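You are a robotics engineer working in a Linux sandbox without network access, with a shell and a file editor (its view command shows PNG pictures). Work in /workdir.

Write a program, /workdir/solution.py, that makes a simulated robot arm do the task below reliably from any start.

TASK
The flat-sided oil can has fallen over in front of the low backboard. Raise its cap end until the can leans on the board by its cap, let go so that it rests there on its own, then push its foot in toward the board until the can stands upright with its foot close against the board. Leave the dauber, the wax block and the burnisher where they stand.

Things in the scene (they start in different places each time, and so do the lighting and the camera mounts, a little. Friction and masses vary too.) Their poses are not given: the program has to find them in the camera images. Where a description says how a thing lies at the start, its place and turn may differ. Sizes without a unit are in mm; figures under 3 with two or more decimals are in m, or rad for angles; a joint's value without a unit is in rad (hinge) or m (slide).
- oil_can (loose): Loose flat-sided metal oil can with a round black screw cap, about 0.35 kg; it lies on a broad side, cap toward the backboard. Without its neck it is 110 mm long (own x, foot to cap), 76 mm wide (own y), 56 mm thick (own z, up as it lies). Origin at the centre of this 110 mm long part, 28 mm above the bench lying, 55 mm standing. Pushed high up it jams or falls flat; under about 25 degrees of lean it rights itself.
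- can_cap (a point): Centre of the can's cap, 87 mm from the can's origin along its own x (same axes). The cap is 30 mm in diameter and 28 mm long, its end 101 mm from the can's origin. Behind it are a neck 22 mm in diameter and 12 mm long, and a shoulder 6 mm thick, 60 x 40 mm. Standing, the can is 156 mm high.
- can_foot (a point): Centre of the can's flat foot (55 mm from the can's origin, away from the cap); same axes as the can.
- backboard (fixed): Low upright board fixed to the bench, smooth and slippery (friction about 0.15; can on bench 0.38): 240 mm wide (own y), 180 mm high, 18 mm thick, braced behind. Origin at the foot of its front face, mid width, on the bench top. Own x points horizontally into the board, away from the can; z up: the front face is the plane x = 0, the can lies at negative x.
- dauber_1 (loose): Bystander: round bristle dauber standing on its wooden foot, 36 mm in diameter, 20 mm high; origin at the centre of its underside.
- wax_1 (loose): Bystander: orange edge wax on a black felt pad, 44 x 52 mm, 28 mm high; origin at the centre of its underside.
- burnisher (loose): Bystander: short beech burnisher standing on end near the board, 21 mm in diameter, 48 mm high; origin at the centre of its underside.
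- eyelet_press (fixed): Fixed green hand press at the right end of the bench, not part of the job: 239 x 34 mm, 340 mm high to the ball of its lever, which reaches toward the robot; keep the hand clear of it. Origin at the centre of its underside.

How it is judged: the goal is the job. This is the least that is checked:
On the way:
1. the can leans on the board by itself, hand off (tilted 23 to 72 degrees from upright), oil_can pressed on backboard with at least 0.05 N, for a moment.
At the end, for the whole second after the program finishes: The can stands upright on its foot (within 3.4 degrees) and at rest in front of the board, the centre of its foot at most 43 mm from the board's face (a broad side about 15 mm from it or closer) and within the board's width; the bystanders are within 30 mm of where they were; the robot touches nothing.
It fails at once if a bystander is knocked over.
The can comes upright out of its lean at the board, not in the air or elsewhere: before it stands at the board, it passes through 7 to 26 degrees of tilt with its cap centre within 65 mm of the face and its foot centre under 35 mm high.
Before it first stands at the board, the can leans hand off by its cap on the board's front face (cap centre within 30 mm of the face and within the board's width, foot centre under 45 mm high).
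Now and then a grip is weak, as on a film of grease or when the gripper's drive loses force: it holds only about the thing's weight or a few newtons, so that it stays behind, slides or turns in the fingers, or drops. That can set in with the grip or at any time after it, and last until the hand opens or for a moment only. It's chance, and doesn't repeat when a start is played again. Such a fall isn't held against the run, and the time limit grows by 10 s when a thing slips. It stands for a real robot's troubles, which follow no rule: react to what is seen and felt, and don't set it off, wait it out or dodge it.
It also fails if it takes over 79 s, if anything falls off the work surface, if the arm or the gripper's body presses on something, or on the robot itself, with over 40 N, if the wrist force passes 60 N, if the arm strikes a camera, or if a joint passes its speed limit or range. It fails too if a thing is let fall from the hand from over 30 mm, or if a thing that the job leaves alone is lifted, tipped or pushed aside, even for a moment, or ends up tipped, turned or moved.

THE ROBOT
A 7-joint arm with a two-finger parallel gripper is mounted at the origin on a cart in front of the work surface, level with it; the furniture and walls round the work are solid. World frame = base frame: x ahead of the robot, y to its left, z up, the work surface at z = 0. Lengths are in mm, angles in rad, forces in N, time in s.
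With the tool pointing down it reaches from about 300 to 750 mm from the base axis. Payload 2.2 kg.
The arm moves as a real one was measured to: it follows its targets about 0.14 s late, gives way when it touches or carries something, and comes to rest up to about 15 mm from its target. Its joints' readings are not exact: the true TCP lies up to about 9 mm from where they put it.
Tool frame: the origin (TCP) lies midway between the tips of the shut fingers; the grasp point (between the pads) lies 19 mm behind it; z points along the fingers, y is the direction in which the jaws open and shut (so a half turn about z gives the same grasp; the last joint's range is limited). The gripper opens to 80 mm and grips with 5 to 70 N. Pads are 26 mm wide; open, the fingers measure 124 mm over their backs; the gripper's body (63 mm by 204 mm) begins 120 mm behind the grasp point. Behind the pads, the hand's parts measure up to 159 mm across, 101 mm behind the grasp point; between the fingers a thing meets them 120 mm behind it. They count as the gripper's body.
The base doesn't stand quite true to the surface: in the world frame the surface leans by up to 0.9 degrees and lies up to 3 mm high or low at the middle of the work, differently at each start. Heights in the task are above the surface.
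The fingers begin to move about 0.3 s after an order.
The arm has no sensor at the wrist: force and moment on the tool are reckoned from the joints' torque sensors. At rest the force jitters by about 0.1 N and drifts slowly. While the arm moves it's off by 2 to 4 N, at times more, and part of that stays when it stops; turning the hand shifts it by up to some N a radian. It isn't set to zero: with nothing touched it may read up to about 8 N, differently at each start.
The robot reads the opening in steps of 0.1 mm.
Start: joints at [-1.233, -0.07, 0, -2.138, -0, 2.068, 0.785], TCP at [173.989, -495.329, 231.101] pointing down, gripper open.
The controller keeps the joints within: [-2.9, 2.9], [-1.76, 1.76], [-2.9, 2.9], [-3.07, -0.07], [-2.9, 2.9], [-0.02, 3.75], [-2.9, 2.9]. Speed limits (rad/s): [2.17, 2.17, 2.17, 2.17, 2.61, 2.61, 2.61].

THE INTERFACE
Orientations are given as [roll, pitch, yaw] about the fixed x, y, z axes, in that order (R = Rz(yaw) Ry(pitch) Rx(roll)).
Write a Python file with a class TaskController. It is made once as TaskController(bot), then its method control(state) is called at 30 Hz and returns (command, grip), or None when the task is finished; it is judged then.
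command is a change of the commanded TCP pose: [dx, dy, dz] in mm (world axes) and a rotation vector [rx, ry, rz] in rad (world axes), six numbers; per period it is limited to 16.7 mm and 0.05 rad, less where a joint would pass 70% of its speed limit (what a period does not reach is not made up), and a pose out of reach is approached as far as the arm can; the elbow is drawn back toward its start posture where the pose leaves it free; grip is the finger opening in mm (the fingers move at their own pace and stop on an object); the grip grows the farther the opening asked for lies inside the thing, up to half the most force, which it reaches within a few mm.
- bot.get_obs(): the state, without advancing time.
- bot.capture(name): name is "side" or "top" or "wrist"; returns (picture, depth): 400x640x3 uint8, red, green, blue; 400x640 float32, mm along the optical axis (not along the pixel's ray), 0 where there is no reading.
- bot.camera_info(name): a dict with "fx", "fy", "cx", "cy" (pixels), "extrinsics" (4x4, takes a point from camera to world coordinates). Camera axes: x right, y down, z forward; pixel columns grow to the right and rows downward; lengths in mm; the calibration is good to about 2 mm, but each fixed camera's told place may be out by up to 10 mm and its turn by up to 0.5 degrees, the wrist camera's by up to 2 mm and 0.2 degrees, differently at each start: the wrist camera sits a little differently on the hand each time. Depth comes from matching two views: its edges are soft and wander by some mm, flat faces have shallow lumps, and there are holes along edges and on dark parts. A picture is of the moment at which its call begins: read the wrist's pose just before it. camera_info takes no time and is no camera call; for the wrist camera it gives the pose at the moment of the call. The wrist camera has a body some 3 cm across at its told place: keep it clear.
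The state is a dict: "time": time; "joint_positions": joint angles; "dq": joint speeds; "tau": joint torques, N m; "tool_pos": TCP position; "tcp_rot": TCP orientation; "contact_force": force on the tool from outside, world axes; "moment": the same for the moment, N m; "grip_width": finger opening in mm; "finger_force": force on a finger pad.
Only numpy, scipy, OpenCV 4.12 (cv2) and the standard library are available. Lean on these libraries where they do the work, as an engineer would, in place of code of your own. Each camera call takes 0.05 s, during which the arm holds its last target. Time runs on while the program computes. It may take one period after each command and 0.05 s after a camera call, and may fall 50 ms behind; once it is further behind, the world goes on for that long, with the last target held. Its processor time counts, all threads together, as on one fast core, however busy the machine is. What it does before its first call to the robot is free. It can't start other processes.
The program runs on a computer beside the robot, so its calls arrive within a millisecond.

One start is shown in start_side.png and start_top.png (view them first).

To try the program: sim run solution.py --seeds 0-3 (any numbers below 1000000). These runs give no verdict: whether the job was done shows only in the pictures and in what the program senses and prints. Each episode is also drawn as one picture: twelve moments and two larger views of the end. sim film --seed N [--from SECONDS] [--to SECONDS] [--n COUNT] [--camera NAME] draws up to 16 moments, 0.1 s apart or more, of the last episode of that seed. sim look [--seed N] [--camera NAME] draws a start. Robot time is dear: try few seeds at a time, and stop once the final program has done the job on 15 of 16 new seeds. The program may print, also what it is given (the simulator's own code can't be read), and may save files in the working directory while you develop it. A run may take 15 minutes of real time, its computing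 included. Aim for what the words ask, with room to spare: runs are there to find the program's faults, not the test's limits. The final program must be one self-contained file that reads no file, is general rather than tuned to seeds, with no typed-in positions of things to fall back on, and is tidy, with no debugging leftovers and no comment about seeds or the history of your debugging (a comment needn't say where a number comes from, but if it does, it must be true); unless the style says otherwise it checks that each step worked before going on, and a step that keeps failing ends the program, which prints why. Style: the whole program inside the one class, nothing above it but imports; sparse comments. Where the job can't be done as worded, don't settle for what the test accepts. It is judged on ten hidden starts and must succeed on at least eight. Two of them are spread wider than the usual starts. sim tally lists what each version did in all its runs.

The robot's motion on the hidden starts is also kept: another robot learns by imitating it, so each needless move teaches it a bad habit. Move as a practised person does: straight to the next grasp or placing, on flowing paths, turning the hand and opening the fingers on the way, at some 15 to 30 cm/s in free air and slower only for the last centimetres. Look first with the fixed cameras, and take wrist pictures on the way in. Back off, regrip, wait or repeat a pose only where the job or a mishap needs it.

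View /workdir/start_side.png

View /workdir/start_top.png

```bash
cd /workdir; ls -la; sim --help; sim run --help; sim film --help; sim look --help; python3 --version; nproc
```

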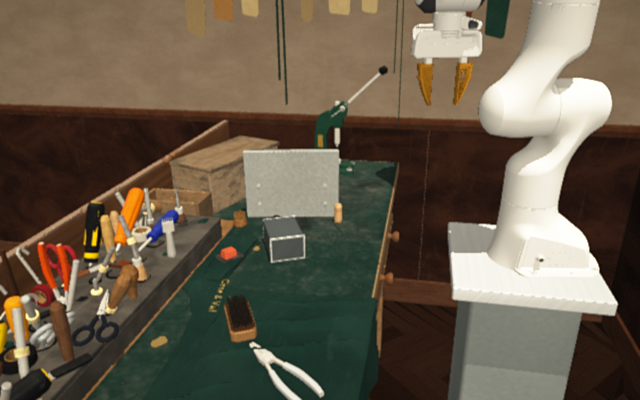

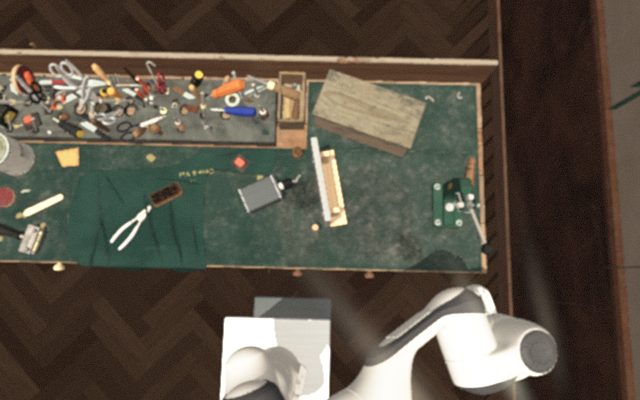

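```text
total 784
drwxr-xr-x  3 agent agent   4096 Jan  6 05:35 .
drwxr-xr-x 23 root  root    4096 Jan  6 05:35 ..
drwxr-xr-x  2 agent agent   4096 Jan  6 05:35 pics
-rw-r--r--  1 agent agent 345869 Jan  1  1970 start_side.png
-rw-r--r--  1 agent agent 438924 Jan  1  1970 start_top.png
usage: sim [-h] {run,look,film,tally} ...

positional arguments:
  {run,look,film,tally}

options:
  -h, --help            show this help message and exit
usage: sim run [-h] [--seeds SEEDS] [--film] program

positional arguments:
  program

options:
  -h, --help     show this help message and exit
  --seeds SEEDS
  --film
usage: sim film [-h] [--seed SEED] [--from START] [--to STOP] [--n N]
                [--camera CAMERA]

options:
  -h, --help       show this help message and exit
  --seed SEED
  --from START
  --to STOP
  --n N
  --camera CAMERA
usage: sim look [-h] [--seed SEED] [--camera CAMERA]

options:
  -h, --help       show this help message and exit
  --seed SEED
  --camera CAMERA
Python 3.13.15
4
```

```bash
cd /workdir; mkdir -p data; cat > cap.py <<'E'
import numpy as np, pickle, time, os
class TaskController:
    def __init__(s, bot): s.bot=bot
    def control(s, st):
        d={'st':st}
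        for n in ('top','side','wrist'):
            d[n]=(s.bot.camera_info(n),)+tuple(s.bot.capture(n))
        k=len(os.listdir('data'))
        pickle.dump(d,open(f'data/s{k}.pkl','wb'))
        print(k,st); print({n:d[n][0] for n in ('top','side','wrist')})
        return None
E
time sim run cap.py --seeds 0-0; ls pics data
```

```text
seed 0: ran (1.45 s)
  peaks (forces smoothed over 0.04 s; joint_speed as a share of its limit): {'wrist_N': 0.04, 'joint_speed': 0.0}
  printed:
    0 {'time': 0.0, 'joint_positions': array([-1.23300487e+00, -7.07488221e-02,  2.54544000e-05, -2.13832821e+00,
           -1.63527306e-08,  2.06785038e+00,  7.85009255e-01]), 'dq': array([-0.00264737, -0.00137364, -0.00207797, -0.00011939,  0.00126975,
            0.00348283,  0.00043437]), 'tau': array([ -1.10723572, -28.34543037,  -1.12484766,  23.58924886,
             0.27281235,   2.6805506 ,   0.04432986]), 'tool_pos': array([ 173.98034647, -495.27253771,  231.27829427]), 'tcp_rot': array([ 3.14159084e+00, -2.70985379e-04, -1.23298873e+00]), 'contact_force': array([ 1.58864783,  0.99788654, -1.54033831]), 'moment': array([ 0.16064279, -0.19697648,  0.03795059]), 'finger_force': 0.0, 'grip_width': 80.497}
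    {'top': {'fx': 436.9048854902165, 'fy': 436.9048854902165, 'cx': 321.0891759451686, 'cy': 201.24146741998626, 'extrinsics': array([[-2.10673396e-04, -9.90317692e-01,  1.38819395e-01,
             3.18962099e+02],
           [-9.99978309e-01,  1.12249698e-03,  6.49015791e-03,
            -1.23172673e+02],
           [-6.58314256e-03, -1.38815017e-01, -9.90296447e-01,
             1.35650251e+03],
           [ 0.00000000e+00,  0.00000000e+00,  0.00000000e+00,
             1.00000000e+00]])}, 'side': {'fx': 502.41338095703804, 'fy': 502.41338095703804, 'cx': 319.4180927917333, 'cy': 198.92504040147773, 'extrinsics': array([[-9.79486367e-01, -6.54984969e-02,  1.90568631e-01,
             2.27021129e+02],
           [-2.01154398e-01,  3.73999887e-01, -9.05351309e-01,
             1.06534584e+03],
           [-1.19734965e-02, -9.25112983e-01, -3.79503101e-01,
             5.53364065e+02],
           [ 0.00000000e+00,  0.00000000e+00,  0.00000000e+00,
             1.00000000e+00]])}, 'wrist': {'fx': 409.1148886450565, 'fy': 409.1148886450565, 'cx': 318.48450670467224, 'cy': 202.43287911786058, 'extrinsics': array([[-9.43474594e-01, -3.19541319e-01, -8.80286100e-02,
             2.04830685e+02],
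           [-3.31443034e-01,  9.10465663e-01,  2.47381876e-01,
            -5.65725273e+02],
           [ 1.09829587e-03,  2.62574984e-01, -9.64910966e-01,
             4.16659887e+02],
           [ 0.00000000e+00,  0.00000000e+00,  0.00000000e+00,
             1.00000000e+00]])}}
1 run
data:
s0.pkl

pics:

real	0m5.567s
user	0m0.023s
sys	0m0.005s
```

```bash
cd /workdir; sim run cap.py --seeds 1-15 | grep -E "^seed|^    [0-9]" | cut -c1-40; ls pics data; cat > mont.py <<'E'
import pickle,cv2,numpy as np
T=[];S=[]
for k in range(16):
    d=pickle.load(open(f'data/s{k}.pkl','rb'))
    T.append(cv2.resize(d['top'][1][90:290,160:420],None,fx=1.6,fy=1.6)); S.append(cv2.resize(d['side'][1][110:310,170:430],None,fx=1.6,fy=1.6))
for n,L in(('mt',T),('ms',S)):
    cv2.imwrite(n+'.png',np.vstack([np.hstack(L[i*4:i*4+4]) for i in range(4)])[...,::-1])
E
python3 mont.py
```

View /workdir/mt.png

View /workdir/ms.png

```text
seed 1: ran (1.45 s)
    3 {'time': 0.0, 'joint_positions': a
seed 2: ran (1.45 s)
    1 {'time': 0.0, 'joint_positions': a
seed 3: ran (1.45 s)
    2 {'time': 0.0, 'joint_positions': a
seed 4: ran (1.45 s)
    4 {'time': 0.0, 'joint_positions': a
seed 5: ran (1.45 s)
    5 {'time': 0.0, 'joint_positions': a
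seed 6: ran (1.45 s)
    6 {'time': 0.0, 'joint_positions': a
seed 7: ran (1.45 s)
    7 {'time': 0.0, 'joint_positions': a
seed 8: ran (1.45 s)
    8 {'time': 0.0, 'joint_positions': a
seed 9: ran (1.45 s)
    11 {'time': 0.0, 'joint_positions': 
seed 10: ran (1.45 s)
    10 {'time': 0.0, 'joint_positions': 
seed 11: ran (1.45 s)
    9 {'time': 0.0, 'joint_positions': a
seed 12: ran (1.45 s)
    12 {'time': 0.0, 'joint_positions': 
seed 13: ran (1.45 s)
    14 {'time': 0.0, 'joint_positions': 
seed 14: ran (1.45 s)
    13 {'time': 0.0, 'joint_positions': 
seed 15: ran (1.45 s)
    15 {'time': 0.0, 'joint_positions': 
data:
s0.pkl
s1.pkl
s10.pkl
s11.pkl
s12.pkl
s13.pkl
s14.pkl
s15.pkl
s2.pkl
s3.pkl
s4.pkl
s5.pkl
s6.pkl
s7.pkl
s8.pkl
s9.pkl

pics:
```

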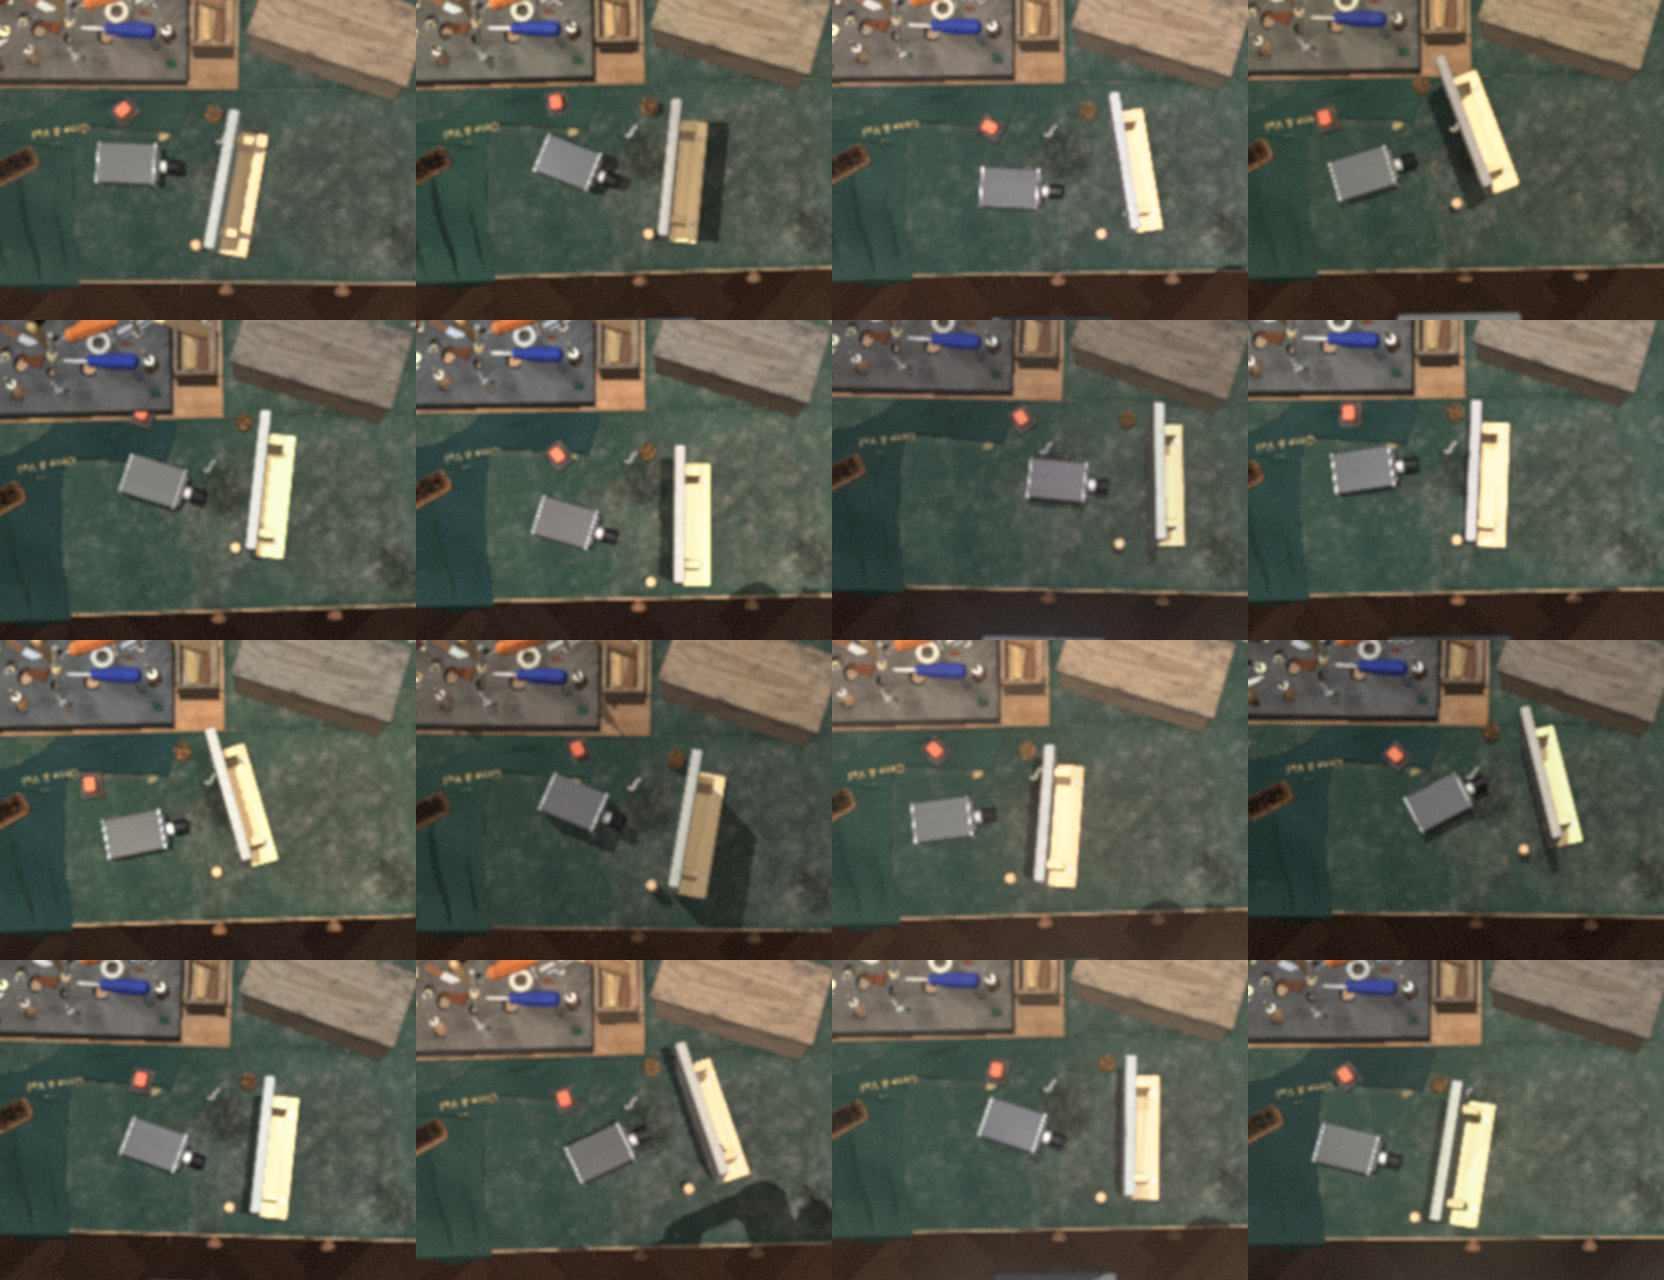

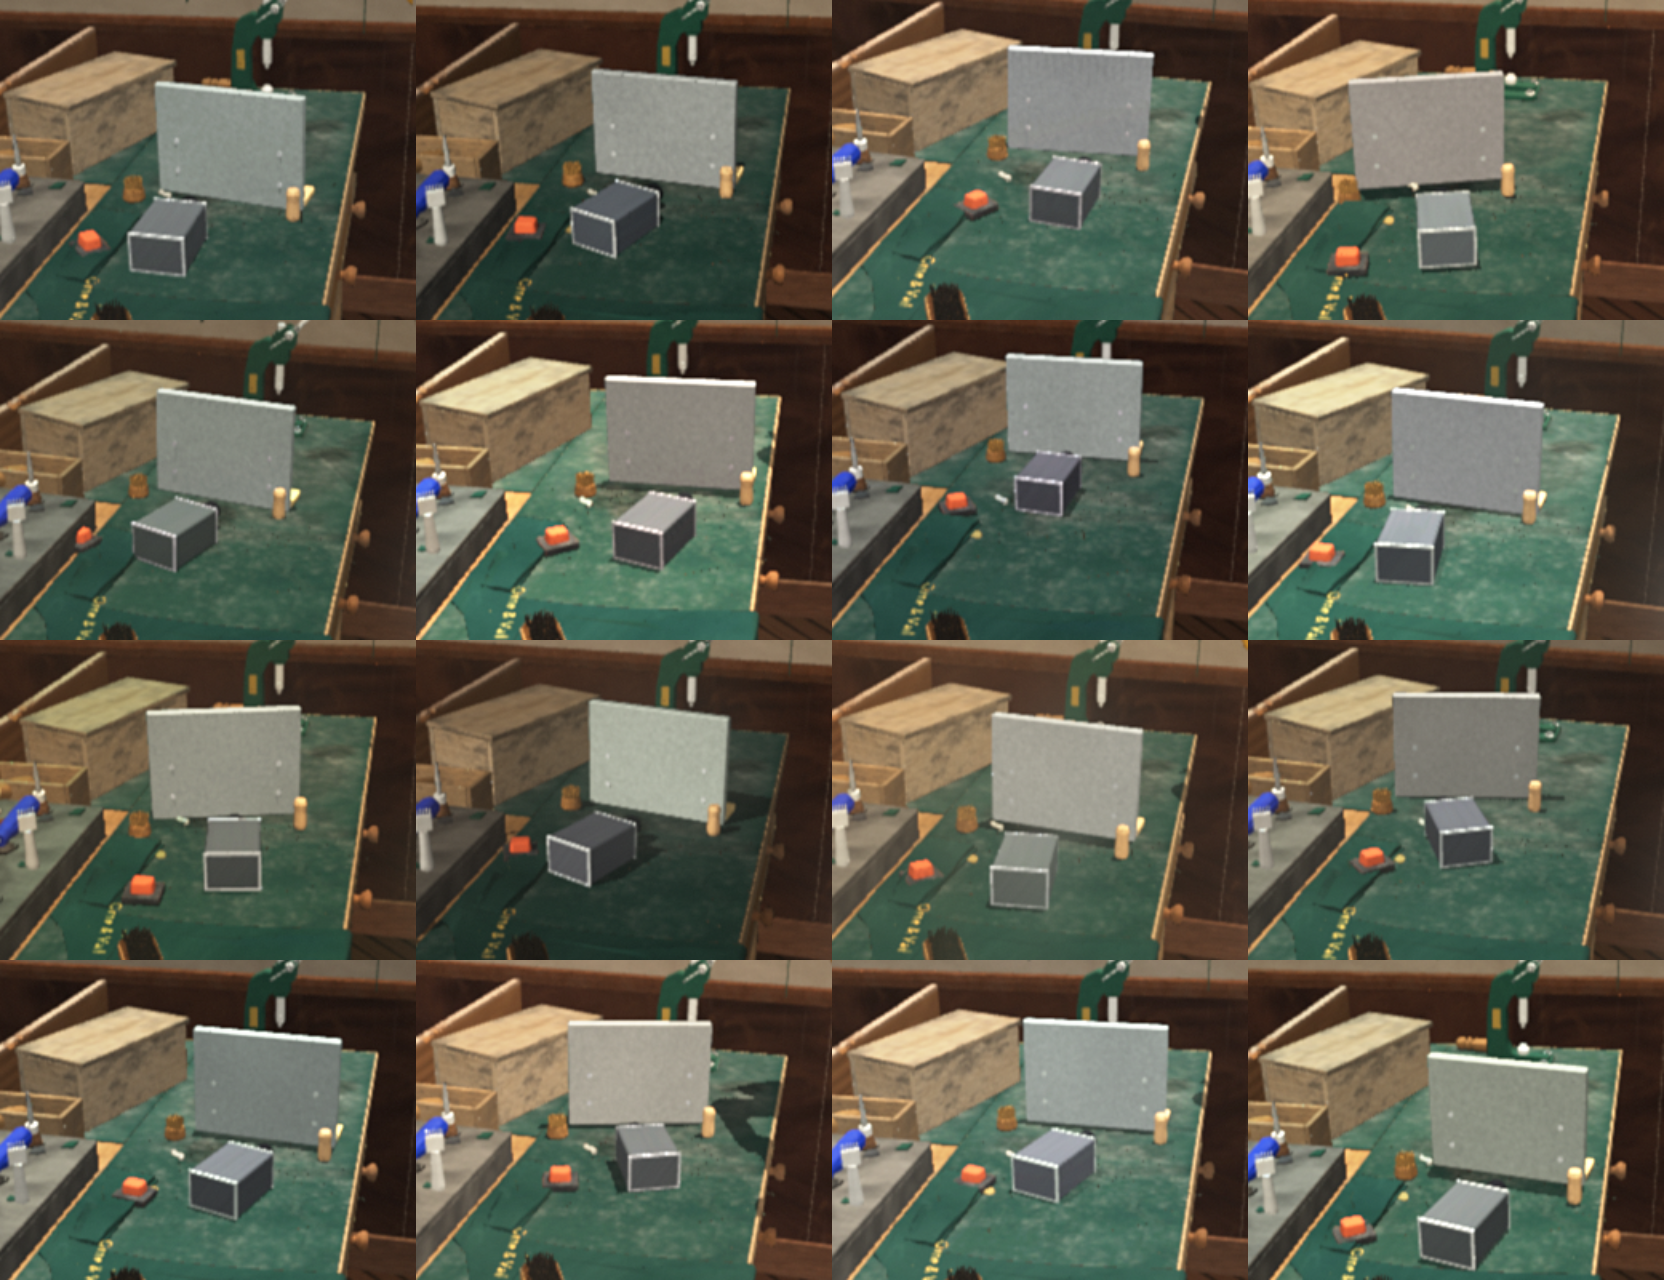

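```bash
cd /workdir; cat > util.py <<'E'
import pickle,cv2,numpy as np
def cloud(info,depth):
    v,u=np.mgrid[:400,:640]
    p=np.stack([(u-info['cx'])/info['fx']*depth,(v-info['cy'])/info['fy']*depth,depth],-1)
    E=info['extrinsics']; return p@E[:3,:3].T+E[:3,3]
E
cat > h.py <<'E'
from util import *
import matplotlib
E
python3 -c "import matplotlib" ; cat > h.py <<'E'
from util import *
rows=[]
for k in (0,9):
    d=pickle.load(open(f'data/s{k}.pkl','rb')); r=[]
    for n,sl in (('top',np.s_[110:290,180:420]),('side',np.s_[120:300,170:410])):
        i,im,dp=d[n];P=cloud(i,dp)
        h=cv2.applyColorMap(np.clip((P[...,2]+20)*2.5,0,255).astype(np.uint8),cv2.COLORMAP_TURBO);h[dp==0]=0
        r.append(cv2.resize(h[sl],None,fx=3.2,fy=3.2,interpolation=0))
    rows.append(np.hstack(r))
cv2.imwrite('h.png',np.vstack(rows))
d=pickle.load(open(f'data/s0.pkl','rb'))
cv2.imwrite('w.png',d['wrist'][1][...,::-1])
from scipy.spatial.transform import Rotation as R
st=d['st'];Rt=R.from_euler('xyz',st['tcp_rot']).as_matrix();E=d['wrist'][0]['extrinsics']
print(Rt.T@(E[:3,3]-st['tool_pos']));print(Rt.T@E[:3,:3]);print(Rt)
E
python3 h.py
```

View /workdir/h.png

View /workdir/w.png

```text
[  76.74562941   -5.75704762 -185.36081321]
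[[ 2.55626007e-05 -9.64840365e-01 -2.62836583e-01]
 [ 9.99999399e-01 -2.63530650e-04  1.06464477e-03]
 [-1.09647775e-03 -2.62836452e-01  9.64839778e-01]]
[[ 3.31419384e-01 -9.43483537e-01  8.81009394e-05]
 [-9.43483502e-01 -3.31419396e-01 -2.56270519e-04]
 [ 2.70985376e-04  1.81123499e-06 -9.99999963e-01]]
Traceback (most recent call last):
  File "<string>", line 1, in <module>
    import matplotlib
ModuleNotFoundError: No module named 'matplotlib'
```

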